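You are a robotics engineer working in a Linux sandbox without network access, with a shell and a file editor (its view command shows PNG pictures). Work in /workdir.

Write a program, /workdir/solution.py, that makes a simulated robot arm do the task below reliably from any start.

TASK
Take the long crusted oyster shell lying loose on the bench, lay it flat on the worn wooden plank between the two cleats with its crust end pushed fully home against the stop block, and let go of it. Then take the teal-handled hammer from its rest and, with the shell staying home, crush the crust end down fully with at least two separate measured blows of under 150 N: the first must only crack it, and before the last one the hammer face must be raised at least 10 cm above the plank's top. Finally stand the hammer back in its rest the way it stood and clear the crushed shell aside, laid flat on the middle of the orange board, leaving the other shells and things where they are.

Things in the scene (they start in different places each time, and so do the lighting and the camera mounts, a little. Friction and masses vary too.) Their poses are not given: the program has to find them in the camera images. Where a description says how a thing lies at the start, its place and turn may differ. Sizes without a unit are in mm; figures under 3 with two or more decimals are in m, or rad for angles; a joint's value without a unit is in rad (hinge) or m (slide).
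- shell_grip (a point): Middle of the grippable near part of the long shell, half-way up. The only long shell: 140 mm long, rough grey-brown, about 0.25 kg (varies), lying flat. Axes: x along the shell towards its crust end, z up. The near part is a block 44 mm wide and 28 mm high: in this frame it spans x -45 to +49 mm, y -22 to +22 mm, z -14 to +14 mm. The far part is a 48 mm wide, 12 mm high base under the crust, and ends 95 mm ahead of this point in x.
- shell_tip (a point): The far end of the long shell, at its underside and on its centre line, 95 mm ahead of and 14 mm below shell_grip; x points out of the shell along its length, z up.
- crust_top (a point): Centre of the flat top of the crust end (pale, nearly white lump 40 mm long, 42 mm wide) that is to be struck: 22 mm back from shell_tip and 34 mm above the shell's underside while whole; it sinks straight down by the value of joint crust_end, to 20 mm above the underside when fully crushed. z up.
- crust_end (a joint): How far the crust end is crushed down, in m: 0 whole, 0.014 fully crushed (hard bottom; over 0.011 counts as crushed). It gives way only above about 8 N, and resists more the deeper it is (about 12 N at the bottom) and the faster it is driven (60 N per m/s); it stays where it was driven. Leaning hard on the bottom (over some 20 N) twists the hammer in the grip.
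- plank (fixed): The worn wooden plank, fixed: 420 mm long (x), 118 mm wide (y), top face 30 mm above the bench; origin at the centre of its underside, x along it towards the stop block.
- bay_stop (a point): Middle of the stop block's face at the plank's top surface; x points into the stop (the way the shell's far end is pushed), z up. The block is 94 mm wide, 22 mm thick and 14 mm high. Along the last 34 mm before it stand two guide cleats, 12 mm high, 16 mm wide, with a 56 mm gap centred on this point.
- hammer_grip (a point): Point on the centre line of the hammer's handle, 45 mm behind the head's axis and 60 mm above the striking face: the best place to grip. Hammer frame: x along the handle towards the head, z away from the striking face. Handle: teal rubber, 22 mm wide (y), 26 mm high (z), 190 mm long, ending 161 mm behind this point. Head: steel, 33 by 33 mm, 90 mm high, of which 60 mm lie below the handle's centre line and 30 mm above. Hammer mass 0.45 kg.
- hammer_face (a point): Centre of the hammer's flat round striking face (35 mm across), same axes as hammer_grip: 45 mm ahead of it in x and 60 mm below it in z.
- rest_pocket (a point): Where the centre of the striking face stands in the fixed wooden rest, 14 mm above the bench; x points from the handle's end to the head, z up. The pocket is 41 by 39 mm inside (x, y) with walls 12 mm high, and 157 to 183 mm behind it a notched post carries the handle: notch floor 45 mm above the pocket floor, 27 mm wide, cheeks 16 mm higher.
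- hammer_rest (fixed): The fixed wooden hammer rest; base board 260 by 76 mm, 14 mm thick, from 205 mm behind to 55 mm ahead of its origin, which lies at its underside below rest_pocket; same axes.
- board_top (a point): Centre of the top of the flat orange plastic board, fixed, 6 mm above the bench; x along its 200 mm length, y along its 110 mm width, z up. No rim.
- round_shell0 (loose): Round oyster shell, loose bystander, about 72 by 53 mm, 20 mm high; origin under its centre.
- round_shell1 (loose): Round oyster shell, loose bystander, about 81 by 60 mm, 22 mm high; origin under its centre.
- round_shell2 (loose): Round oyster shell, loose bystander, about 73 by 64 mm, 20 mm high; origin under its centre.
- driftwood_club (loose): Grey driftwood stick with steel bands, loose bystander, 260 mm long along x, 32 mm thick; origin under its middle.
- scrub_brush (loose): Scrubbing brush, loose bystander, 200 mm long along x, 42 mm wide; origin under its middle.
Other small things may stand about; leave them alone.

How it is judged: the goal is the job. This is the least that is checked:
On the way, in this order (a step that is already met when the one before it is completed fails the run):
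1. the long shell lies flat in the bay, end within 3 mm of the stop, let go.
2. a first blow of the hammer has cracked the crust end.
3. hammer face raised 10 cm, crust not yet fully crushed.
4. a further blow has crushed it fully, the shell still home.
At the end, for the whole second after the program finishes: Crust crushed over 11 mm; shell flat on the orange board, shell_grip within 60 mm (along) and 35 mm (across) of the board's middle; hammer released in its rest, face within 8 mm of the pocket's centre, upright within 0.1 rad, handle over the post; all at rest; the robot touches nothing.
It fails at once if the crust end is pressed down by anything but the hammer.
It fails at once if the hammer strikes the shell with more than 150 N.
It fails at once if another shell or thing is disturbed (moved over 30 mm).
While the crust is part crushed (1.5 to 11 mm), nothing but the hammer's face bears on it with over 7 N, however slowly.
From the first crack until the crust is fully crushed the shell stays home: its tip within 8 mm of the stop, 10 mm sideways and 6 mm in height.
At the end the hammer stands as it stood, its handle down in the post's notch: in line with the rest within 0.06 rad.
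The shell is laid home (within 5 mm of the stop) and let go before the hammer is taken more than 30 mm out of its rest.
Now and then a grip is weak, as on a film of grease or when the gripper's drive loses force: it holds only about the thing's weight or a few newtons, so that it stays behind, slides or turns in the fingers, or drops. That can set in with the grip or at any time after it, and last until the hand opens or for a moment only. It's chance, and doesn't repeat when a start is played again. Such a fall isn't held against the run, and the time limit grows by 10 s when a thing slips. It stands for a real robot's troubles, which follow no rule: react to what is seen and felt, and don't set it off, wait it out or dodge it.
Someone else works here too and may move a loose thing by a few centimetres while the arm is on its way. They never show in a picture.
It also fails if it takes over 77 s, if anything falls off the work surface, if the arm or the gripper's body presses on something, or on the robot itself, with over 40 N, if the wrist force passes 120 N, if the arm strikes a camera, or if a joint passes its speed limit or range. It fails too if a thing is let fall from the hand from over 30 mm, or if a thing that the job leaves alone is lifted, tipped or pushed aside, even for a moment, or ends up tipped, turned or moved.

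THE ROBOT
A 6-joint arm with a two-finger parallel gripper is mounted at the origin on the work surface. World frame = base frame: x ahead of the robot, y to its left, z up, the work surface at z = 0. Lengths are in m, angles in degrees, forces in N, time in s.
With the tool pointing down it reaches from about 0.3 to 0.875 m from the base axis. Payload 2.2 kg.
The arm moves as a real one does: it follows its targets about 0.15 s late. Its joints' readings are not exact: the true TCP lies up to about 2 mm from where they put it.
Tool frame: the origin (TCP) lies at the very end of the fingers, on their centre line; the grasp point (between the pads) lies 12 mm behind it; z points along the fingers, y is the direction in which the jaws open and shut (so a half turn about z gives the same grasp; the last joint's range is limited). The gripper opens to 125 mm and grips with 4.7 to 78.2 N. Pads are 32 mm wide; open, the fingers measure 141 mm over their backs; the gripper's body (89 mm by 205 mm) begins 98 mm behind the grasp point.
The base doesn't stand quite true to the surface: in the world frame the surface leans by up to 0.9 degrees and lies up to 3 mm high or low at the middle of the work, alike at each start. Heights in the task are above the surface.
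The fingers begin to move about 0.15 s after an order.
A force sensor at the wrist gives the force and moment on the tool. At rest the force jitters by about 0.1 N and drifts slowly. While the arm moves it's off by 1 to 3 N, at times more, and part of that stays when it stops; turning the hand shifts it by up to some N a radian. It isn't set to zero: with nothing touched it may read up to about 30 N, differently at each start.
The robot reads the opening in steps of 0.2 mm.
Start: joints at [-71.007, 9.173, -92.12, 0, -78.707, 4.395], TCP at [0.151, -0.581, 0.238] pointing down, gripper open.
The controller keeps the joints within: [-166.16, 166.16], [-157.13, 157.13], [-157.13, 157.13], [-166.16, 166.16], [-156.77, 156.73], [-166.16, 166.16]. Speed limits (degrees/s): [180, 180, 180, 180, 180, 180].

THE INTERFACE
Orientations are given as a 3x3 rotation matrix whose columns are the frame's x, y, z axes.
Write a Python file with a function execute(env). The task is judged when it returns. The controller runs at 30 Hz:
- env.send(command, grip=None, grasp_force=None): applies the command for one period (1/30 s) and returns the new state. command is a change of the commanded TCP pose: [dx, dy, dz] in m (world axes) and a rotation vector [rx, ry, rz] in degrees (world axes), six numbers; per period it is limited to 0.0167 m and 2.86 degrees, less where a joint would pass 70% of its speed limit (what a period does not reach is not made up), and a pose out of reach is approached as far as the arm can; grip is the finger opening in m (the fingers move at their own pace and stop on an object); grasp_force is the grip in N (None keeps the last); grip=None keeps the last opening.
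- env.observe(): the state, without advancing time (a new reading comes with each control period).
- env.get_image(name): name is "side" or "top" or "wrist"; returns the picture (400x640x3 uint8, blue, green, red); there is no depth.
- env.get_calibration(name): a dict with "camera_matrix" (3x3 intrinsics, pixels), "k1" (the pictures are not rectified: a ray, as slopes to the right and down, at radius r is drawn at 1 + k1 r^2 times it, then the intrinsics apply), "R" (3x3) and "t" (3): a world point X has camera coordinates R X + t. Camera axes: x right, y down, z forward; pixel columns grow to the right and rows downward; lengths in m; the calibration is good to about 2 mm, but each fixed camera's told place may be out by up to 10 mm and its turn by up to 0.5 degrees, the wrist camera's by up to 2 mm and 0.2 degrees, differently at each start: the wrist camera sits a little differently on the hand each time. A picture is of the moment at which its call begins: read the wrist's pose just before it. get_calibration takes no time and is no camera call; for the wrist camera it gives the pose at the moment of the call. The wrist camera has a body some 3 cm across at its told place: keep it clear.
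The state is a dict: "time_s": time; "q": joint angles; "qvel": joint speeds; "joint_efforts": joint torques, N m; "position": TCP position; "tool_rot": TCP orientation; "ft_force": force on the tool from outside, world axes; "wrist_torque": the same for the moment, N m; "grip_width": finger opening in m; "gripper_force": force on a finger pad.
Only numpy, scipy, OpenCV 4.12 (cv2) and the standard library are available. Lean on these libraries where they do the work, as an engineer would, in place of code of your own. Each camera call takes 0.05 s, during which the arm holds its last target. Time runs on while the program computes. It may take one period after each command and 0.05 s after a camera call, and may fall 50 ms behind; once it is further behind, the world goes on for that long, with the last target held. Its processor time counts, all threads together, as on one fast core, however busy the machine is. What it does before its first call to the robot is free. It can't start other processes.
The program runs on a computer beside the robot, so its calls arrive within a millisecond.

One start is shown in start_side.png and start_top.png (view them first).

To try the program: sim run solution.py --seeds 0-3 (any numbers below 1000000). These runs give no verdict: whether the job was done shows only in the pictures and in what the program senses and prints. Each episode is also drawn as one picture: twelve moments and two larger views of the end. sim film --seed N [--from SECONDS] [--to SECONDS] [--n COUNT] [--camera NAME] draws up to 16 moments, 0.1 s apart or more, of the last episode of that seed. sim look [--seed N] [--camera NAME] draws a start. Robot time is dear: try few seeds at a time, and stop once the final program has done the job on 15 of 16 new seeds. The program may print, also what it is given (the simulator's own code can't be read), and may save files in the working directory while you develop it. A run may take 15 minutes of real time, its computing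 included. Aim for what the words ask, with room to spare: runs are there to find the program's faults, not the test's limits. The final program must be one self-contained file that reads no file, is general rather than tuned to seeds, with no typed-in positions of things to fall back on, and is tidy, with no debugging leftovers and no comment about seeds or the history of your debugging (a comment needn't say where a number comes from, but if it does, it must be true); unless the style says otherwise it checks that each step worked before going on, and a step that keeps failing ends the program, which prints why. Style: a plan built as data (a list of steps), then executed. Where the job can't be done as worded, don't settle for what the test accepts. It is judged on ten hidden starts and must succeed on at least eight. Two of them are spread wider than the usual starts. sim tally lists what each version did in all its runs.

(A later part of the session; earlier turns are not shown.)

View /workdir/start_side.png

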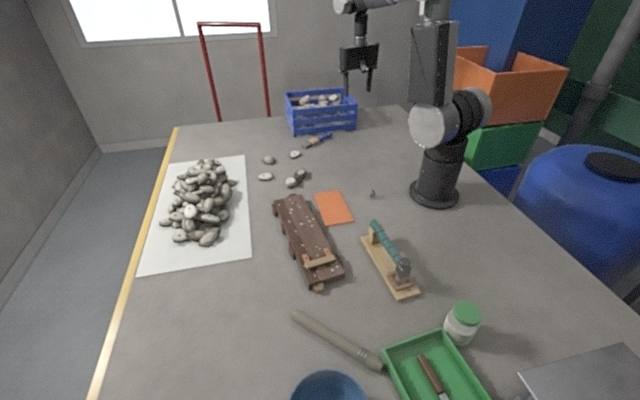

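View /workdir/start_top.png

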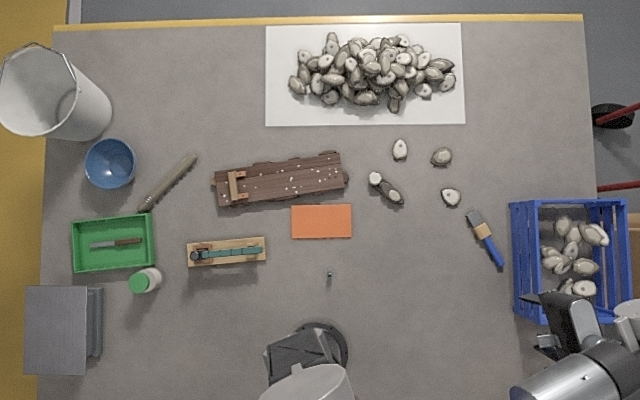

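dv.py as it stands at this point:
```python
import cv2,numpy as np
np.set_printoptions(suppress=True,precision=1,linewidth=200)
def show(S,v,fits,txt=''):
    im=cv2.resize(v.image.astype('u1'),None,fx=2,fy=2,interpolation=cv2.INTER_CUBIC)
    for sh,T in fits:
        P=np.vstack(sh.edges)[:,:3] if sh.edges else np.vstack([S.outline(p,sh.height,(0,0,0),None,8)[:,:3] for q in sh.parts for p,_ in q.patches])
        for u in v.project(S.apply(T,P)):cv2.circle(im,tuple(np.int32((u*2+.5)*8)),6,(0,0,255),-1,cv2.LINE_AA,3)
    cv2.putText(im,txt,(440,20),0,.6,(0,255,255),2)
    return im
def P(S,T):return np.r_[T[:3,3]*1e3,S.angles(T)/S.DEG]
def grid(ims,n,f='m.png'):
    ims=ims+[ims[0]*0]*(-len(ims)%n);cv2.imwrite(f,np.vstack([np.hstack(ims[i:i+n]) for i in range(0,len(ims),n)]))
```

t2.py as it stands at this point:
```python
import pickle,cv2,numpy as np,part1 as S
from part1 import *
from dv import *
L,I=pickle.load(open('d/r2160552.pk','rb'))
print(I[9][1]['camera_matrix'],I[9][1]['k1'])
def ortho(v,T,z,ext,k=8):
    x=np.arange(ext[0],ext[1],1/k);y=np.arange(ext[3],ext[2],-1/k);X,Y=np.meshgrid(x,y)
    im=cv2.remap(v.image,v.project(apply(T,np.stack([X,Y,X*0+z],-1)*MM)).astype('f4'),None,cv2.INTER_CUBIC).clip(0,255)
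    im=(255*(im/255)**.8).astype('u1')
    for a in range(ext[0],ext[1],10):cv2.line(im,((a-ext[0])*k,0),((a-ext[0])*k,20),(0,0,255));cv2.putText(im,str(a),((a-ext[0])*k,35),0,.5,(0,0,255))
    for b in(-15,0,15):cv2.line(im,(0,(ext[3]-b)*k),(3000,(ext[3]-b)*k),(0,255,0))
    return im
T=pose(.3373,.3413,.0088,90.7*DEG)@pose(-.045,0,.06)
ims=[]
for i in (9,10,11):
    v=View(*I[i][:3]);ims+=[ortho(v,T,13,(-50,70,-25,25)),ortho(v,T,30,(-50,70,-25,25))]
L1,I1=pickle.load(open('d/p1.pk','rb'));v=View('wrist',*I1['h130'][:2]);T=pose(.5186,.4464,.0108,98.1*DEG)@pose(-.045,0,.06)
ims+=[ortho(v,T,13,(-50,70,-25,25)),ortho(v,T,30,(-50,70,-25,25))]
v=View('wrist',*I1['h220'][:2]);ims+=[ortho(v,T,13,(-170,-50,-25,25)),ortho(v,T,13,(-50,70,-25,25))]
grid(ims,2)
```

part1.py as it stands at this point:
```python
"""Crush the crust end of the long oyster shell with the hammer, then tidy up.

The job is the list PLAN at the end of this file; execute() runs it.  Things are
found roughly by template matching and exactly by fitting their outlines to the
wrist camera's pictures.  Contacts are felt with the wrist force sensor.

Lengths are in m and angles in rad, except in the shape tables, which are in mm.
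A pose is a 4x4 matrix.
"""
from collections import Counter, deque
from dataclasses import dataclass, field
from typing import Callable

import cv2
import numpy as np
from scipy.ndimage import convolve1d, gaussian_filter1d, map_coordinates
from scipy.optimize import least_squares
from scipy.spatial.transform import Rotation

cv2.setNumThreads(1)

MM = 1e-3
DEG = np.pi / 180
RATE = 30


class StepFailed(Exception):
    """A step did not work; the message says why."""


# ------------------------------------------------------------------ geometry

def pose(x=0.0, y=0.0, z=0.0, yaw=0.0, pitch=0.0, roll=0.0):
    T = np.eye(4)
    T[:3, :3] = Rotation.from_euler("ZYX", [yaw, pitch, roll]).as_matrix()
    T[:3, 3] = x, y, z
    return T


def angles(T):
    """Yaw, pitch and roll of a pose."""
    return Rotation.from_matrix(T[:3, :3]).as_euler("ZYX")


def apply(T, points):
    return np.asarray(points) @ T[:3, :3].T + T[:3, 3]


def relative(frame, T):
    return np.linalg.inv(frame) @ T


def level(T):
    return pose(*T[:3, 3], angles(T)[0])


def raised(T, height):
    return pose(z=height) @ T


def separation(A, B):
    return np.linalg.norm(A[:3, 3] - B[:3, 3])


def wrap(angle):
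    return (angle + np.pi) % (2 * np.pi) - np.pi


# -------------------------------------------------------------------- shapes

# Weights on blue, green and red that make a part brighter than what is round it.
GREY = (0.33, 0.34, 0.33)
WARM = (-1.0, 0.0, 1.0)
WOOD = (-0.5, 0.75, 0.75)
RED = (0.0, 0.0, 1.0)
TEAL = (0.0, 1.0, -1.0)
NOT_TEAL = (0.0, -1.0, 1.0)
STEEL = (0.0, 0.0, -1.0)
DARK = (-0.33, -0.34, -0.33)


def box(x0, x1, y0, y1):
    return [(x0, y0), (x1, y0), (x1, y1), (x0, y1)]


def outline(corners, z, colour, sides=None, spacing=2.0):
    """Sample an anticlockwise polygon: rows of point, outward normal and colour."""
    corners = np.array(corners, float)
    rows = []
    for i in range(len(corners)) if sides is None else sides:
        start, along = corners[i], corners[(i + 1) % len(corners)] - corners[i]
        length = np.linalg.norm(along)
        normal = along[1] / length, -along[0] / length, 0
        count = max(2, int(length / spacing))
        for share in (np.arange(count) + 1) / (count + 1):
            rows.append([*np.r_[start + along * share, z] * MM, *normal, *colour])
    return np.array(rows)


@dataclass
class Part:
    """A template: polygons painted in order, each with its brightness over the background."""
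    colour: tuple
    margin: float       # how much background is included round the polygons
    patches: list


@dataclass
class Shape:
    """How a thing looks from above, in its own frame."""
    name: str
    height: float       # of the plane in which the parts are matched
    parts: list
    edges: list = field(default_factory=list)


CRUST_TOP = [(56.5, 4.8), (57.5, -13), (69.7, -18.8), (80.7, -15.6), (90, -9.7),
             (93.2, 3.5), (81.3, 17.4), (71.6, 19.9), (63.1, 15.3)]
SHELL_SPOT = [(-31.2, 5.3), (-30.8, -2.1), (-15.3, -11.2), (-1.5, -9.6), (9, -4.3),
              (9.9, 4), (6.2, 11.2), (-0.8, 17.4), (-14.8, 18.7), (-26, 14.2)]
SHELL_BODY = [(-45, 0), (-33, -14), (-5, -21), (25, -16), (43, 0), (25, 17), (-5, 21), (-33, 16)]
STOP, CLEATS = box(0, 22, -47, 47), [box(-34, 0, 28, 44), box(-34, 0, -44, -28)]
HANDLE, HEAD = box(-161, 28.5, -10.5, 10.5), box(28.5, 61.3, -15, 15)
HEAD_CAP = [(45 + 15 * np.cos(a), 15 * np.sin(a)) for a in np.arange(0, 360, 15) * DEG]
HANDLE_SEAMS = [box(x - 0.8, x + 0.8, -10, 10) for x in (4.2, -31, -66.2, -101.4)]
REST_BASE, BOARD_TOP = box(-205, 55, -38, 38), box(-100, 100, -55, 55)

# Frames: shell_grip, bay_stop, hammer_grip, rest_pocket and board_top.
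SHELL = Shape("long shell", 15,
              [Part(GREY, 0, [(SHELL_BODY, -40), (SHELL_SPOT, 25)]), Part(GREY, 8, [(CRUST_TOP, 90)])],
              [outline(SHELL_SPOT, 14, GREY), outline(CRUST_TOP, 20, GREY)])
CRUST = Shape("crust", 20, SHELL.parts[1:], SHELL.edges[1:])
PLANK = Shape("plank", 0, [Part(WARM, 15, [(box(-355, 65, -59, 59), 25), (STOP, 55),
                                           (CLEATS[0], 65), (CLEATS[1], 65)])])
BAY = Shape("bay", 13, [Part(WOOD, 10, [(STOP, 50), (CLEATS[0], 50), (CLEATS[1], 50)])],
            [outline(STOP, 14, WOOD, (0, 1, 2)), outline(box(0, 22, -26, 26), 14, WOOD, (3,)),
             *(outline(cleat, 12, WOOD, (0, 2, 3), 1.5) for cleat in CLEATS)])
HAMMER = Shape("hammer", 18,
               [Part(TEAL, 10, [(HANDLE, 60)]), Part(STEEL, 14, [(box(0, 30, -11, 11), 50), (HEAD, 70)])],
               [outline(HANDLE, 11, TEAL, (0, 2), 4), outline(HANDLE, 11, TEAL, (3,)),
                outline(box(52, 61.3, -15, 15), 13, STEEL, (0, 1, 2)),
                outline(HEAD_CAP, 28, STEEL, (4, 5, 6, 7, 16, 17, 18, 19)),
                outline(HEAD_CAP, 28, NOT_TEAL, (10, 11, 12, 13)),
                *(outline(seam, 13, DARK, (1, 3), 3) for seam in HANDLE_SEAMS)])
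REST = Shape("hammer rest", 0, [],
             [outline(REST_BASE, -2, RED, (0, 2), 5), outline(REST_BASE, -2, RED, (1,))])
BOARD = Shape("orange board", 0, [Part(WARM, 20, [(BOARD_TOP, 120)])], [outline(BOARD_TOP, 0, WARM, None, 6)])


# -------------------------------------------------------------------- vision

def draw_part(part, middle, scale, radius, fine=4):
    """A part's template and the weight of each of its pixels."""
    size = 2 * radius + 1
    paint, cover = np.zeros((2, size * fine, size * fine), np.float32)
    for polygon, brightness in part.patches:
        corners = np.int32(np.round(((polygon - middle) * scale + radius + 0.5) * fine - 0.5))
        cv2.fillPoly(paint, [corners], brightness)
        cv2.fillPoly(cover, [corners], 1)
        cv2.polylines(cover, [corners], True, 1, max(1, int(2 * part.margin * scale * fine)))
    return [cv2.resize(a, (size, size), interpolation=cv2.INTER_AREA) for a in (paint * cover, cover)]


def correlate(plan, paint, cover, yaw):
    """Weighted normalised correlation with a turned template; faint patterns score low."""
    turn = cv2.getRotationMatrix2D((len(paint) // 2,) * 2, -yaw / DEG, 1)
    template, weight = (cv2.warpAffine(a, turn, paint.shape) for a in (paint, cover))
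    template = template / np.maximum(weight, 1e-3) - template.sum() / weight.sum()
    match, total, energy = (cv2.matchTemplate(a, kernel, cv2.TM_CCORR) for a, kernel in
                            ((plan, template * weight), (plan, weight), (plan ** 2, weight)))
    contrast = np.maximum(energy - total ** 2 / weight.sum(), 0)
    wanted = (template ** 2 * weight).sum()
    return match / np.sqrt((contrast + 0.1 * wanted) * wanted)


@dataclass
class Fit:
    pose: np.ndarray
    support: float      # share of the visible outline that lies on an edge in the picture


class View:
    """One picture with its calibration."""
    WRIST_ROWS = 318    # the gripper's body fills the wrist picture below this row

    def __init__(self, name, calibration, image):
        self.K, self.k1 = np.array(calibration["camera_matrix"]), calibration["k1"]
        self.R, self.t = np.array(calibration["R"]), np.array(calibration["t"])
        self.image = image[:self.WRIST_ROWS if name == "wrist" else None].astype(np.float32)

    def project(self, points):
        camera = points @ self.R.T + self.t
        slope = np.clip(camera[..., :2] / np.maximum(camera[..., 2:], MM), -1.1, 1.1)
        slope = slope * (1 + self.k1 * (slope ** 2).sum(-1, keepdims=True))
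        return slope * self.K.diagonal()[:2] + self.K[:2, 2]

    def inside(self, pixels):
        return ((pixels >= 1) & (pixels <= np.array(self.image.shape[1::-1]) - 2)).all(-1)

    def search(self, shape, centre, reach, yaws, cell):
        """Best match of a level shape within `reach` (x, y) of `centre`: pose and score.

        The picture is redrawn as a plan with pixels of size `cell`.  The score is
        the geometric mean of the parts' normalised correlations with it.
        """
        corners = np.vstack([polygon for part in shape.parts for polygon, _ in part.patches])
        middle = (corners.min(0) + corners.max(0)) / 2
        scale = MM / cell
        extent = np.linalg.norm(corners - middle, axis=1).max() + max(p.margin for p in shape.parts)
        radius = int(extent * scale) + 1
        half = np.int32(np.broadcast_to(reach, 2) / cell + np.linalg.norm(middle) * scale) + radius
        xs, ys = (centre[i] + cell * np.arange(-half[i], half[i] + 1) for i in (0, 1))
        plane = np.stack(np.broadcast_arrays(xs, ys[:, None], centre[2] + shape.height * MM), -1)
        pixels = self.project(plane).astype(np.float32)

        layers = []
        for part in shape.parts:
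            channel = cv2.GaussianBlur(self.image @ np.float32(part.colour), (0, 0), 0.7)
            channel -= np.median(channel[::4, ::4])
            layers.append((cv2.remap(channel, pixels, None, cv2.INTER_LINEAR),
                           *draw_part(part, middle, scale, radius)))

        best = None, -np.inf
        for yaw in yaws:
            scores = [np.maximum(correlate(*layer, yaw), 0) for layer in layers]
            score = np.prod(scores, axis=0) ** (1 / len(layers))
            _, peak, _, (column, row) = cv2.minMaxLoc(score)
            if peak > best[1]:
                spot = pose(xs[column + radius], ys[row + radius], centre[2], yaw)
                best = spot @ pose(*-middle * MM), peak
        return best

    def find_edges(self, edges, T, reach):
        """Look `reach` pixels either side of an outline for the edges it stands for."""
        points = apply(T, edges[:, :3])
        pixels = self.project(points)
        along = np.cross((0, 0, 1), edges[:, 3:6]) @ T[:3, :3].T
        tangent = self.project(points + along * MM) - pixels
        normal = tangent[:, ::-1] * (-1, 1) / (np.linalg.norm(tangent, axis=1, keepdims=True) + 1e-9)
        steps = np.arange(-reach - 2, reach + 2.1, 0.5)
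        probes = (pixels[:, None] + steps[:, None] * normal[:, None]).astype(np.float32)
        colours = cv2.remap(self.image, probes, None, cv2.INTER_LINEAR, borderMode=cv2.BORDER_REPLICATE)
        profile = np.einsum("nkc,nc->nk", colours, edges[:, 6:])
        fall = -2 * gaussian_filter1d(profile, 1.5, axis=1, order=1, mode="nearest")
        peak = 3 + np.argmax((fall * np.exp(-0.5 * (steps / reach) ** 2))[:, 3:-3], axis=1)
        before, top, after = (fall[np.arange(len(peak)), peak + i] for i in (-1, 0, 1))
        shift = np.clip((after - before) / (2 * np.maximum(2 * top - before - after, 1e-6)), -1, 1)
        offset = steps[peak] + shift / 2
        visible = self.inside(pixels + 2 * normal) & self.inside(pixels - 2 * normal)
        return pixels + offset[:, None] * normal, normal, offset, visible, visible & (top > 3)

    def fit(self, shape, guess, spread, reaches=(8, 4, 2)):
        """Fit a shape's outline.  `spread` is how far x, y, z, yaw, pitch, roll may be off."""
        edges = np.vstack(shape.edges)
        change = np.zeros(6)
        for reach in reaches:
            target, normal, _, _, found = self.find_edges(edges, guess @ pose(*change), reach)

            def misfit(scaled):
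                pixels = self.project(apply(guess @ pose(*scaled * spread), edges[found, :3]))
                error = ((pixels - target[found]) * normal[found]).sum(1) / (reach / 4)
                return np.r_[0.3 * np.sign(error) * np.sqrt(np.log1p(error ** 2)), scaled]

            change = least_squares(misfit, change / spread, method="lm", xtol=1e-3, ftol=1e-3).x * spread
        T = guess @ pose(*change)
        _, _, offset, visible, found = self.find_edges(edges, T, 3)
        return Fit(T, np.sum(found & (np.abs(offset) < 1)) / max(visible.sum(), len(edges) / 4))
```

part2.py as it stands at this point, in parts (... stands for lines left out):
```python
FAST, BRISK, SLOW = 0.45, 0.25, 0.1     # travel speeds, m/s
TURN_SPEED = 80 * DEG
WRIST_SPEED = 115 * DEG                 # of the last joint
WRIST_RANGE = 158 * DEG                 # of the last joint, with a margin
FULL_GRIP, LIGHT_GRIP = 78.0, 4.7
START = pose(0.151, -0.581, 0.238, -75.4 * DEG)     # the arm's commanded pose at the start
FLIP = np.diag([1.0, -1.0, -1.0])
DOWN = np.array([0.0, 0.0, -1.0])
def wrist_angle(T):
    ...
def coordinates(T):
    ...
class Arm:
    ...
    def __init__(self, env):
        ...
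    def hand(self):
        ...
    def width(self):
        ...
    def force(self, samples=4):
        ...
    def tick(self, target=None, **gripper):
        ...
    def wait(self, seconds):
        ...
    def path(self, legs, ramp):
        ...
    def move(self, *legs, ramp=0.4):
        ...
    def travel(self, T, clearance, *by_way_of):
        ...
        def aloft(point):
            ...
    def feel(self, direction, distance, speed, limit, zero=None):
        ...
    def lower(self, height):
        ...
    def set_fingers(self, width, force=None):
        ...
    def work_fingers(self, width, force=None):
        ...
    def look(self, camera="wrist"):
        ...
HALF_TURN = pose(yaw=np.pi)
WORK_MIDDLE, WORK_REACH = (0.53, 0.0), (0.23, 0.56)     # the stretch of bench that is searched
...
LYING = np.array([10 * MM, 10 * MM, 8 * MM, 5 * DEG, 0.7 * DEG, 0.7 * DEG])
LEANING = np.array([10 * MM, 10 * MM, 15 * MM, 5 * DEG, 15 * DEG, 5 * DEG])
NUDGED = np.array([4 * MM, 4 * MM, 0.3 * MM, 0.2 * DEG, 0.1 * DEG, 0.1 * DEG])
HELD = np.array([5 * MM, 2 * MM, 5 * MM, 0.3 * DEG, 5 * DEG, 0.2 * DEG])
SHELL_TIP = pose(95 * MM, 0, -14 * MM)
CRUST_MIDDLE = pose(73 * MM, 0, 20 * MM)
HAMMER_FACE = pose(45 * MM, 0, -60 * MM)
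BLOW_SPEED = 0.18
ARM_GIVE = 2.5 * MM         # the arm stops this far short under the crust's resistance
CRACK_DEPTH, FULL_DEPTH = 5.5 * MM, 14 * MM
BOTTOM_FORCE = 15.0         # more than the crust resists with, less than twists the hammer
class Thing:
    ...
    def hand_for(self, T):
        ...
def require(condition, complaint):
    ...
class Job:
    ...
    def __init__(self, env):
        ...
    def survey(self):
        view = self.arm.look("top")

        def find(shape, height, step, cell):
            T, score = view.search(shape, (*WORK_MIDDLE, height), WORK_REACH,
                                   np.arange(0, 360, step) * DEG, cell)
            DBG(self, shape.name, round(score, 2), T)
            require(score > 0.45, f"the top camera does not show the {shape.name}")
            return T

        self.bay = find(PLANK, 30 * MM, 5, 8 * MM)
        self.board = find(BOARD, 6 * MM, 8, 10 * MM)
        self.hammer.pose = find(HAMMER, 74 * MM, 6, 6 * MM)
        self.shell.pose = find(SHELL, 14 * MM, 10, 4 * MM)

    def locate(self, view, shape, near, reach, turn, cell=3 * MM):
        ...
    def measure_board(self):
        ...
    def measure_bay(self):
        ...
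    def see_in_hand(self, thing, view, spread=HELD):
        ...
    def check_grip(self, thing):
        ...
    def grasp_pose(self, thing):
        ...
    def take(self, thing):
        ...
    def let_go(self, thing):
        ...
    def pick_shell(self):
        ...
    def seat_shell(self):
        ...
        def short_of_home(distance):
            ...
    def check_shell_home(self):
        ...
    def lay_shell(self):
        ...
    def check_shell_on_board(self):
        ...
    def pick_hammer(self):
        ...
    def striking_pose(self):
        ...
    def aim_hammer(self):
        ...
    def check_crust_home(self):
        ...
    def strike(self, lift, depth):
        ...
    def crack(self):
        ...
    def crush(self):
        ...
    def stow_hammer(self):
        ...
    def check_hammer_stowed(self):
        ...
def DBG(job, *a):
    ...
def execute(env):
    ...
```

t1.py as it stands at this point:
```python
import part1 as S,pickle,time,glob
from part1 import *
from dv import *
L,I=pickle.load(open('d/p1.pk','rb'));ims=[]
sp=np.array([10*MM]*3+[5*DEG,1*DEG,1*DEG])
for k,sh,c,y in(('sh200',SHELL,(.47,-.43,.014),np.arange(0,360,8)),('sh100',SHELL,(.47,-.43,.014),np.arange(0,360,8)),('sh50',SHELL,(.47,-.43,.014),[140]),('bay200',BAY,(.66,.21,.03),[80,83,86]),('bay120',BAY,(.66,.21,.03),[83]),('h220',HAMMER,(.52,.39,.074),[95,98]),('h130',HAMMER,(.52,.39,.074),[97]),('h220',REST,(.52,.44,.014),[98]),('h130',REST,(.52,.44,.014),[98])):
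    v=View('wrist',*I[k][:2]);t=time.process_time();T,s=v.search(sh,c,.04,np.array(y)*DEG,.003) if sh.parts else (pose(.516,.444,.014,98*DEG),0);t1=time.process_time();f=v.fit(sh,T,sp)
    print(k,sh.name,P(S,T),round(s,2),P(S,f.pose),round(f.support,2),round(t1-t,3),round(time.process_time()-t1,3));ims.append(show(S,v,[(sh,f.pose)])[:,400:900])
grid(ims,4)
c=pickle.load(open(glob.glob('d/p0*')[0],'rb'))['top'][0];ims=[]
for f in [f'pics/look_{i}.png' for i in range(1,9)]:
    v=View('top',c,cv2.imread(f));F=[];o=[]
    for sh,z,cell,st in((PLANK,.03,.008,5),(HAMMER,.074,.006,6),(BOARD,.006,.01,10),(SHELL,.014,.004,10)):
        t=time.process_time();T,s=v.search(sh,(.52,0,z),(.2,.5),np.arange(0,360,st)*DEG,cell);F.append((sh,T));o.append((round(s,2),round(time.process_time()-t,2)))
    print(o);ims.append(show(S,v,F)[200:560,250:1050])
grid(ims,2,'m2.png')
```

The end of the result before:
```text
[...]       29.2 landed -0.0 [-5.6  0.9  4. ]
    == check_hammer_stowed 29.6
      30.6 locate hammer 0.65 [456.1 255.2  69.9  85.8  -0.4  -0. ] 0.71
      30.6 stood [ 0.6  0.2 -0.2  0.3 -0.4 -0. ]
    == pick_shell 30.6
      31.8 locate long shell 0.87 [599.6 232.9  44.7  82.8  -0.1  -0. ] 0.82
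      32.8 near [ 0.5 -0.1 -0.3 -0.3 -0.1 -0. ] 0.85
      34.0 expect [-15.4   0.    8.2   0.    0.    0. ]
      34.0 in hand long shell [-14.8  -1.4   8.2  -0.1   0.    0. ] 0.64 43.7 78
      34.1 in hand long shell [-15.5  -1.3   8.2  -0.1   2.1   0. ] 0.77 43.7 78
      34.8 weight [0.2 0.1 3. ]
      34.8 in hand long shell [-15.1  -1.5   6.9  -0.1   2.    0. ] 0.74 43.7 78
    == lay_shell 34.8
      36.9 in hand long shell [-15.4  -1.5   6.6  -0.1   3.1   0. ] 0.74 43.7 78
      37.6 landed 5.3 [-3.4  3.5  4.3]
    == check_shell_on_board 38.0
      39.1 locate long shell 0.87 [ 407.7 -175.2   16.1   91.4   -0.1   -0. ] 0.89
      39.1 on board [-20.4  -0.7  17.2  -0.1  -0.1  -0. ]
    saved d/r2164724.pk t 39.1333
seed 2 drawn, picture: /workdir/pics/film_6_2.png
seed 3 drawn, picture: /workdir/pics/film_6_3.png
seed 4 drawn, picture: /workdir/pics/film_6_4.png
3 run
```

```bash
cd /workdir; cat > cal.py <<'E'
import pickle,numpy as np,part1 as S
from part1 import *
from dv import *
np.set_printoptions(precision=2)
FLIP=np.diag([1.,-1,-1])
def H(st):
    T=pose(*st['position']);T[:3,:3]=st['tool_rot']@FLIP;return T
FIX=np.array([3*MM,3*MM,.01*MM,1*DEG,.01*DEG,.01*DEG])
# (file, hammer xy/yaw, rest z, bay, grasp z)
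runs=[('d/r2164694.pk',pose(.504,.3106,.0725,82.6*DEG),pose(.667,.2694,.0306,82.7*DEG)),('d/r2164724.pk',pose(.4546,.2555,.0704,85.5*DEG),pose(.6095,.3279,.0282,82.8*DEG)),('d/r2160552.pk',pose(.3379,.2963,.0708,90.7*DEG),pose(.5209,.2818,.0294,97.6*DEG))]
obsH=[];obsS=[]
for f,Th,bay in runs:
    L,I=pickle.load(open(f,'rb'));inh=None
    for n,c,im,st in I[1:]:
        v=View(n,c,im);h=H(st);w=st['grip_width']
        if w<.03:
            if inh is None: inh=relative(h,Th);inh=pose(*inh[:3,3])
            obsH.append((v,v.fit(HAMMER,h@inh,FIX),'held'))
        elif abs(w-.05)<.002: obsH.append((v,v.fit(HAMMER,Th,FIX),'free'))
        elif w>.06 and st['time_s']<20 and np.linalg.norm(h[:2,3]-bay[:2,3])<.12 and st['time_s']>10:
            obsS.append((v,v.fit(SHELL,bay@pose(-.095,0,.014),FIX),'home'))
        elif .04<w<.046 and st['time_s']<15: obsS.append((v,v.fit(SHELL,h@pose(-.0145 if f!=runs[2][0] else -.0115,0,.0062 if f!=runs[2][0] else .008),FIX),'held'))
def rep(obs,groups):
    for kind in sorted({o[2] for o in obs}):
        print(kind)
        for name,e in groups:
            r=[]
            for v,f,k in obs:
                if k!=kind:continue
                _,_,off,vis,fo=v.find_edges(e,f.pose,3)
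                d=(apply(f.pose,e[:,:3])@v.R.T+v.t)[:,2]/425*1e3
                if fo.sum()>1:r.append(np.median((off*d)[fo]))
            if r:print('  ',name,round(np.median(r),2),round(np.std(r),2),len(r))
rep(obsH,[('sides',HAMMER.edges[0]),('tail',HAMMER.edges[1]),('sq side',outline(box(52,61.3,-15,15),13,STEEL,(0,2))),('sq front',outline(box(52,61.3,-15,15),13,STEEL,(1,))),('cap',HAMMER.edges[3]),('caprear',HAMMER.edges[4])]+[(f'seam{i}{s}',outline(HANDLE_SEAMS[i],13,DARK,(s,),3)) for i in range(4) for s in(1,3)])
rep(obsS,[(f'spot{i}',outline(SHELL_SPOT,14,GREY,(i,))) for i in range(10)]+[(f'crust{i}',outline(CRUST_TOP,20,GREY,(i,))) for i in range(9)])
grid([show(S,v,[(SHELL,f.pose)])[:,440:840] for v,f,k in obsS][::2][:10],5)
E
python3 cal.py
```

View /workdir/m.png

```text
free
   sides -0.05 0.09 9
   sq side 0.35 0.45 9
   sq front -0.16 0.15 9
   cap 0.43 0.41 9
   caprear 1.02 0.3 9
   seam01 0.14 0.13 9
   seam03 0.06 0.2 9
   seam11 0.36 0.14 9
   seam13 -0.33 0.18 8
   seam21 0.87 0.12 6
   seam23 -0.68 0.12 6
held
   sides -0.04 0.17 25
   sq side -0.24 0.06 25
   sq front 0.03 0.05 25
   cap 0.0 0.11 25
   caprear 0.75 0.13 25
   seam01 0.19 0.25 25
   seam03 -0.22 0.18 25
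held
   spot1 0.11 0.0 2
   spot2 -0.14 0.07 12
   spot3 -0.01 0.05 12
   spot4 -0.25 0.09 12
   spot5 0.1 0.07 12
   spot6 -0.21 0.05 12
   spot7 -0.24 0.05 12
   spot8 -0.21 0.13 4
   crust0 0.93 0.3 12
   crust1 -0.1 0.24 12
   crust2 1.26 0.34 11
   crust3 1.63 0.27 7
   crust4 0.75 0.14 12
   crust5 0.4 0.11 12
   crust6 0.03 0.32 12
   crust7 -0.1 0.42 12
   crust8 0.51 0.33 12
home
   spot0 -0.31 0.01 3
   spot1 0.25 0.07 3
   spot2 -0.15 0.1 3
   spot3 -0.06 0.08 3
   spot4 -0.25 0.09 3
   spot5 0.11 0.02 3
   spot6 -0.45 0.05 3
   spot7 -0.17 0.07 3
   spot8 0.08 0.1 3
   spot9 -0.1 0.02 3
   crust0 1.28 0.05 3
   crust1 0.28 0.21 3
   crust2 1.88 0.99 3
   crust3 2.51 0.86 3
   crust4 0.78 0.32 3
   crust5 0.44 0.13 3
   crust6 0.14 0.08 3
   crust7 -0.0 0.57 3
   crust8 0.62 0.65 3
```

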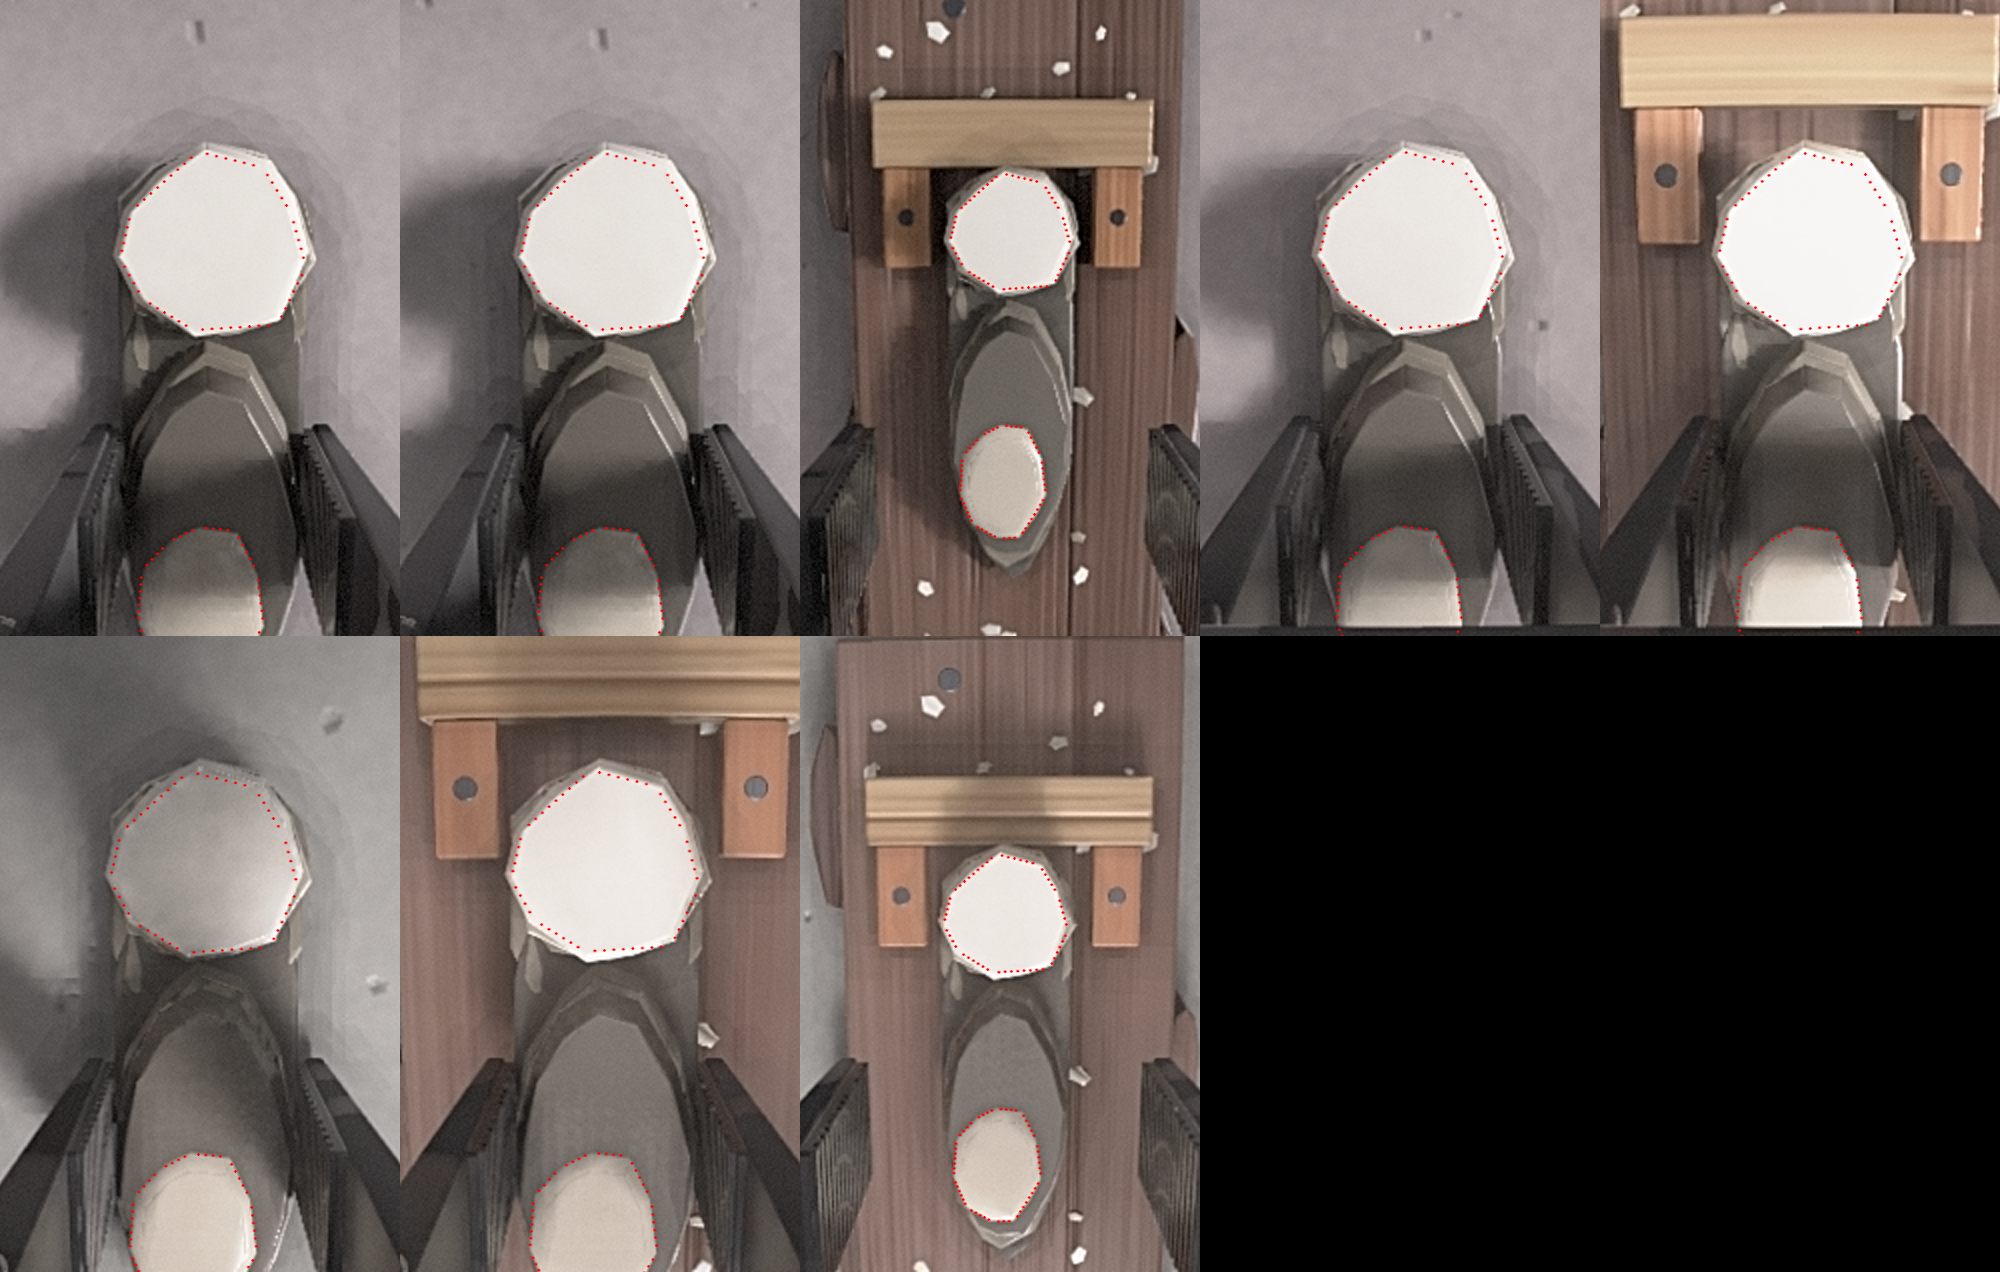

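```bash
cd /workdir; python3 - <<'E'
import numpy as np,re
from part1 import *
def off(P,d):
    P=np.array(P,float);n=len(P);N=[];C=[]
    for i in range(n):
        a=P[(i+1)%n]-P[i];m=np.array([a[1],-a[0]])/np.linalg.norm(a);N.append(m);C.append(m@P[i]+d[i])
    return [tuple(float(x) for x in np.round(np.linalg.solve([N[i-1],N[i]],[C[i-1],C[i]])+[0,-1],1)) for i in range(n)]
c=off(CRUST_TOP,[1,.2,1.2,1.4,.75,.4,.1,.1,.5]);o=off(SHELL_SPOT,[-.3,.2,-.15,0,-.2,.1,-.25,-.2,-.1,-.1]);print(c,o)
s=open('part1.py').read()
a=s.index('CRUST_TOP = ');b=s.index('SHELL_BODY = ')
f=lambda p:', '.join(map(str,p))
s=s[:a]+f'CRUST_TOP = [{f(c[:5])},\n             {f(c[5:])}]\nSHELL_SPOT = [{f(o[:5])},\n              {f(o[5:])}]\n'+s[b:]
s=s.replace("""HEAD_CAP = [(45 + 15 * np.cos(a), 15 * np.sin(a))""","""HEAD_CAP = [(45 + 15.8 * np.cos(a), 15 * np.sin(a))""").replace("(4.2, -31, -66.2, -101.4)","(4.4, -30.6, -65.6, -100.6)")
s=s.replace("""    colour: tuple
    margin""","""    colour: tuple
    height: float
    margin""").replace("    height: float       # of the plane in which the parts are matched\n","")
a=s.index('SHELL = Shape');b=s.index('\n\n# -------------------------------------------------------------------- vision')
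s=s[:a]+'''SHELL = Shape("long shell",
              [Part(GREY, 14, 0, [(SHELL_BODY, -40), (SHELL_SPOT, 25)]), Part(GREY, 17, 8, [(CRUST_TOP, 90)])],
              [outline(SHELL_SPOT, 14, GREY), outline(CRUST_TOP, 20, GREY)])
CRUST = Shape("crust", SHELL.parts[1:], SHELL.edges[1:])
PLANK = Shape("plank", [Part(WARM, 0, 15, [(box(-355, 65, -59, 59), 25), (STOP, 55),
                                           (CLEATS[0], 65), (CLEATS[1], 65)])])
BAY = Shape("bay", [Part(WOOD, 13, 10, [(STOP, 50), (CLEATS[0], 50), (CLEATS[1], 50)])],
            [outline(STOP, 14, WOOD, (0, 1, 2)), outline(box(0, 22, -26, 26), 14, WOOD, (3,)),
             *(outline(cleat, 12, WOOD, (0, 2, 3), 1.5) for cleat in CLEATS)])
HAMMER = Shape("hammer",
               [Part(TEAL, 10, 10, [(HANDLE, 60)]),
                Part(STEEL, 15, 14, [(box(0, 30, -11, 11), 50), (HEAD, 70)])],
               [outline(HANDLE, 11, TEAL, (0, 2), 4), outline(HANDLE, 11, TEAL, (3,)),
                outline(box(52, 61.3, -15, 15), 13, STEEL, (0, 1, 2)),
                outline(HEAD_CAP, 28, STEEL, (4, 5, 6, 7, 16, 17, 18, 19)),
                outline(HEAD_CAP, 28, NOT_TEAL, (10, 11, 12, 13)),
                *(outline(seam, 13, DARK, (1, 3), 3) for seam in HANDLE_SEAMS)])
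HAMMER_AT_REST = Shape("hammer in its rest",
                       [*HAMMER.parts, Part(WARM, -60, 20, [(box(-160, 100, -38, 38), 60)])])
REST = Shape("hammer rest", [], [outline(REST_BASE, -2, RED, (0, 2), 5), outline(REST_BASE, -2, RED, (1,))])
BOARD = Shape("orange board", [Part(WARM, 0, 20, [(BOARD_TOP, 120)])], [outline(BOARD_TOP, 0, WARM, None, 6)])
'''+s[b:]
s=s.replace("""        plane = np.stack(np.broadcast_arrays(xs, ys[:, None], centre[2] + shape.height * MM), -1)
        pixels = self.project(plane).astype(np.float32)
""","").replace("""        for part in shape.parts:
            channel""","""        for part in shape.parts:
            plane = np.stack(np.broadcast_arrays(xs, ys[:, None], centre[2] + part.height * MM), -1)
            pixels = self.project(plane).astype(np.float32)
            channel""")
open('part1.py','w').write(s)
s=open('part2.py').read().replace("find(HAMMER, 74","find(HAMMER_AT_REST, 74");open('part2.py','w').write(s)
s=open('dv.py').read().replace("sh.height","q.height");open('dv.py','w').write(s)
E
cat > t4.py <<'E'
import part1 as S,pickle,time,glob
from part1 import *
from dv import *
c=pickle.load(open(glob.glob('d/p0*')[0],'rb'))['top'][0]
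V=[View('top',c,cv2.imread(f)) for f in [f'pics/look_{i}.png' for i in range(1,9)]+['start_top.png']]+[View(*pickle.load(open(f,'rb'))[1][0][:3]) for f in sorted(glob.glob('d/r*'))]
for v in V:
    o=[]
    for sh,z,cell,st in((PLANK,.03,.008,5),(HAMMER_AT_REST,.074,.006,6),(SHELL,.014,.004,10)):
        T,s=v.search(sh,(.53,0,z),(.23,.56),np.arange(0,360,st)*DEG,cell);y=angles(T)[0]
        T2,s2=v.search(sh,(.53,0,z),(.23,.56),y+np.arange(30,331,st)*DEG,cell);o.append(f'{y/DEG:5.0f} {s:.2f} {s2:.2f}')
    print(o)
E
python3 t4.py; python3 cal.py | tr '\n' ';'
cat > inj.py <<'E'

def _exp(env):
    job=Job(env)
    for f in "survey pick_hammer".split():getattr(job,f)()
    arm=job.arm
    arm.travel(raised(arm.target,.06),0)
    arm.tick(grasp_force=4.7)
    for i in range(12):
        arm.wait(.1);DBG(job,arm.force(1),arm.state['wrist_torque']*100,arm.width*1e3,arm.state['gripper_force'])
        if i%3==0:arm.look();arm.look('side');arm.look('top')
execute=_exp
E
cat part1.py part2.py inj.py rec.py > dev.py; sim run dev.py --seeds 3
```

```text
[(55.5, 3.2), (56.5, -13.7), (71.0, -20.7), (81.9, -17.5), (90.4, -12.1), (93.9, 2.3), (81.9, 16.4), (71.6, 19.0), (62.3, 14.0)] [(-30.9, 4.6), (-30.5, -3.5), (-15.8, -12.1), (-1.1, -10.4), (8.8, -5.4), (9.8, 3.5), (6.7, 9.4), (-1.0, 16.2), (-15.0, 17.5), (-25.9, 13.1)]
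['   80 0.84 0.62', '   96 0.48 0.44', '  140 0.87 0.76']
['  100 0.81 0.68', '   90 0.50 0.46', '   70 0.83 0.75']
['   80 0.83 0.64', '   84 0.55 0.47', '   80 0.82 0.77']
['   90 0.79 0.63', '   84 0.52 0.45', '  -80 0.83 0.76']
['   80 0.80 0.61', '   84 0.53 0.46', '   90 0.77 0.72']
['   85 0.81 0.64', '   84 0.44 0.39', ' -150 0.85 0.78']
['   85 0.77 0.56', '   90 0.48 0.44', ' -120 0.86 0.75']
['   85 0.79 0.66', '   96 0.50 0.49', '  110 0.86 0.77']
['  100 0.81 0.59', '   96 0.54 0.46', '   50 0.84 0.77']
['  100 0.80 0.65', '   90 0.51 0.47', '   70 0.87 0.76']
['   90 0.79 0.60', '   84 0.50 0.43', '  -80 0.84 0.76']
['   80 0.80 0.60', '   84 0.55 0.47', '   80 0.80 0.77']
['   80 0.80 0.59', '   84 0.53 0.46', '   90 0.80 0.76']
free;   sides -0.05 0.08 9;   sq side 0.02 0.43 9;   sq front -0.06 0.07 9;   cap 0.43 0.4 9;   caprear 0.23 0.43 9;   seam01 0.12 0.15 9;   seam03 0.17 0.12 9;   seam11 0.11 0.11 9;   seam13 -0.07 0.13 8;   seam21 0.48 0.07 6;   seam23 -0.27 0.08 6;held;   sides -0.06 0.19 25;   sq side -0.24 0.07 25;   sq front 0.03 0.02 25;   cap 0.03 0.09 25;   caprear 0.02 0.13 25;   seam01 0.01 0.28 25;   seam03 -0.04 0.14 25;held;   spot2 0.03 0.03 12;   spot3 -0.05 0.08 12;   spot4 -0.06 0.07 12;   spot5 0.01 0.09 12;   spot6 -0.04 0.09 12;   spot7 -0.04 0.05 12;   spot8 -0.16 0.0 2;   crust0 -0.02 0.18 12;   crust1 -0.38 0.28 12;   crust2 0.64 0.37 12;   crust3 0.76 0.34 12;   crust4 0.08 0.4 12;   crust5 -0.01 0.08 12;   crust6 0.08 0.41 12;   crust7 0.01 0.41 12;   crust8 0.18 0.27 12;home;   spot0 0.01 0.14 3;   spot1 0.06 0.07 3;   spot2 0.04 0.04 3;   spot3 0.05 0.08 3;   spot4 0.01 0.09 3;   spot5 0.06 0.07 3;   spot6 -0.24 0.14 3;   spot7 0.04 0.08 3;   spot8 0.25 0.16 3;   spot9 -0.03 0.13 3;   crust0 0.23 0.07 3;   crust1 0.26 0.15 3;   crust2 0.78 0.75 3;   crust3 1.21 0.69 3;   crust4 0.14 0.14 3;   crust5 0.14 0.2 3;   crust6 0.2 0.21 3;   crust7 0.08 0.26 3;   crust8 0.19 0.41 3;seed 3: ran (10.43 s, 0.23 s of it while the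 program computed)
  peaks (forces smoothed over 0.04 s; joint_speed as a share of its limit): {'wrist_N': 7.16, 'joint_speed': 0.55}
  printed:
      0.0 plank 0.79 [578. 217.  30.  90.   0.   0.]
      0.0 orange board 0.91 [ 420. -160.    6.   88.    0.    0.]
      0.0 hammer in its rest 0.5 [323.2 342.3  74.   84.    0.    0. ]
      0.0 long shell 0.84 [ 513.8 -383.9   14.   -80.     0.     0. ]
      3.2 locate hammer 0.69 [321.  352.7  69.8  85.   -0.2  -0.1] 0.85
      3.2 rest [325.5 397.5  10.8  85.    0.    0. ] [-0.   0.5 -0.9  0.   0.   0. ]
      4.3 near [ 0.5  0.3  0.2  0.2 -0.1 -0. ] 0.86
      5.5 expect [-6.6  0.  21.1  0.   0.   0. ]
      5.5 in hand hammer [-6.1  0.1 21.2  0.  -0.  -0. ] 0.73 21.3 78
      5.6 in hand hammer [-6.1  0.1 21.8  0.1  0.4 -0. ] 0.75 21.3 78
      6.3 weight [0.4 0.  4.4]
      6.3 in hand hammer [-6.1  0.1 21.2  0.   0.2 -0. ] 0.73 21.3 78
      7.4 [ 1.4 -1.3 -4.7] [ 2.3 -3.3 -1.2] 21.866999999999997 4.700225740671158
      7.7 [ 0.9 -1.9 -4.8] [-12.3  -0.4  -0.8] 22.064 4.700119122862816
      7.8 [ 1.  -1.7 -4.6] [ 3.8 -0.8 -0.9] 22.064 4.700029939413071
      7.9 [ 1.1 -1.7 -4.5] [ 2.6 -1.7 -1.3] 22.064 4.699961543083191
      8.1 [ 1.9 -0.3 -7.4] [ 35.6 -19.1  -2.2] 22.064 4.699921756982803
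      8.2 [ 1.1 -2.4 -4.9] [-15.   -4.6  -1.5] 22.064 4.69973511993885
      8.3 [ 1.2 -1.9 -4.1] [-0.8  2.2 -2.9] 22.064 4.699748754501343
      8.6 [ 1.  -1.8 -5. ] [-3.4  2.5 -2.5] 22.064 4.6997228264808655
      8.7 [ 1.4 -1.2 -4.3] [ 4.3 -4.7 -1.5] 22.064 4.69963364303112
      8.8 [ 0.8 -1.7 -4.8] [-3.4  0.9  0. ] 22.064 4.69978429377079
      9.0 [ 1.3 -1.3 -5. ] [ 0.9 -1.  -0.2] 22.064 4.6997833997011185
      9.1 [ 1.3 -1.5 -5. ] [ 3.3 -3.1  0.2] 22.064 4.6995945274829865
    saved d/r2166260.pk t 9.1333
seed 3 drawn, picture: /workdir/pics/film_7_3.png
1 run
```

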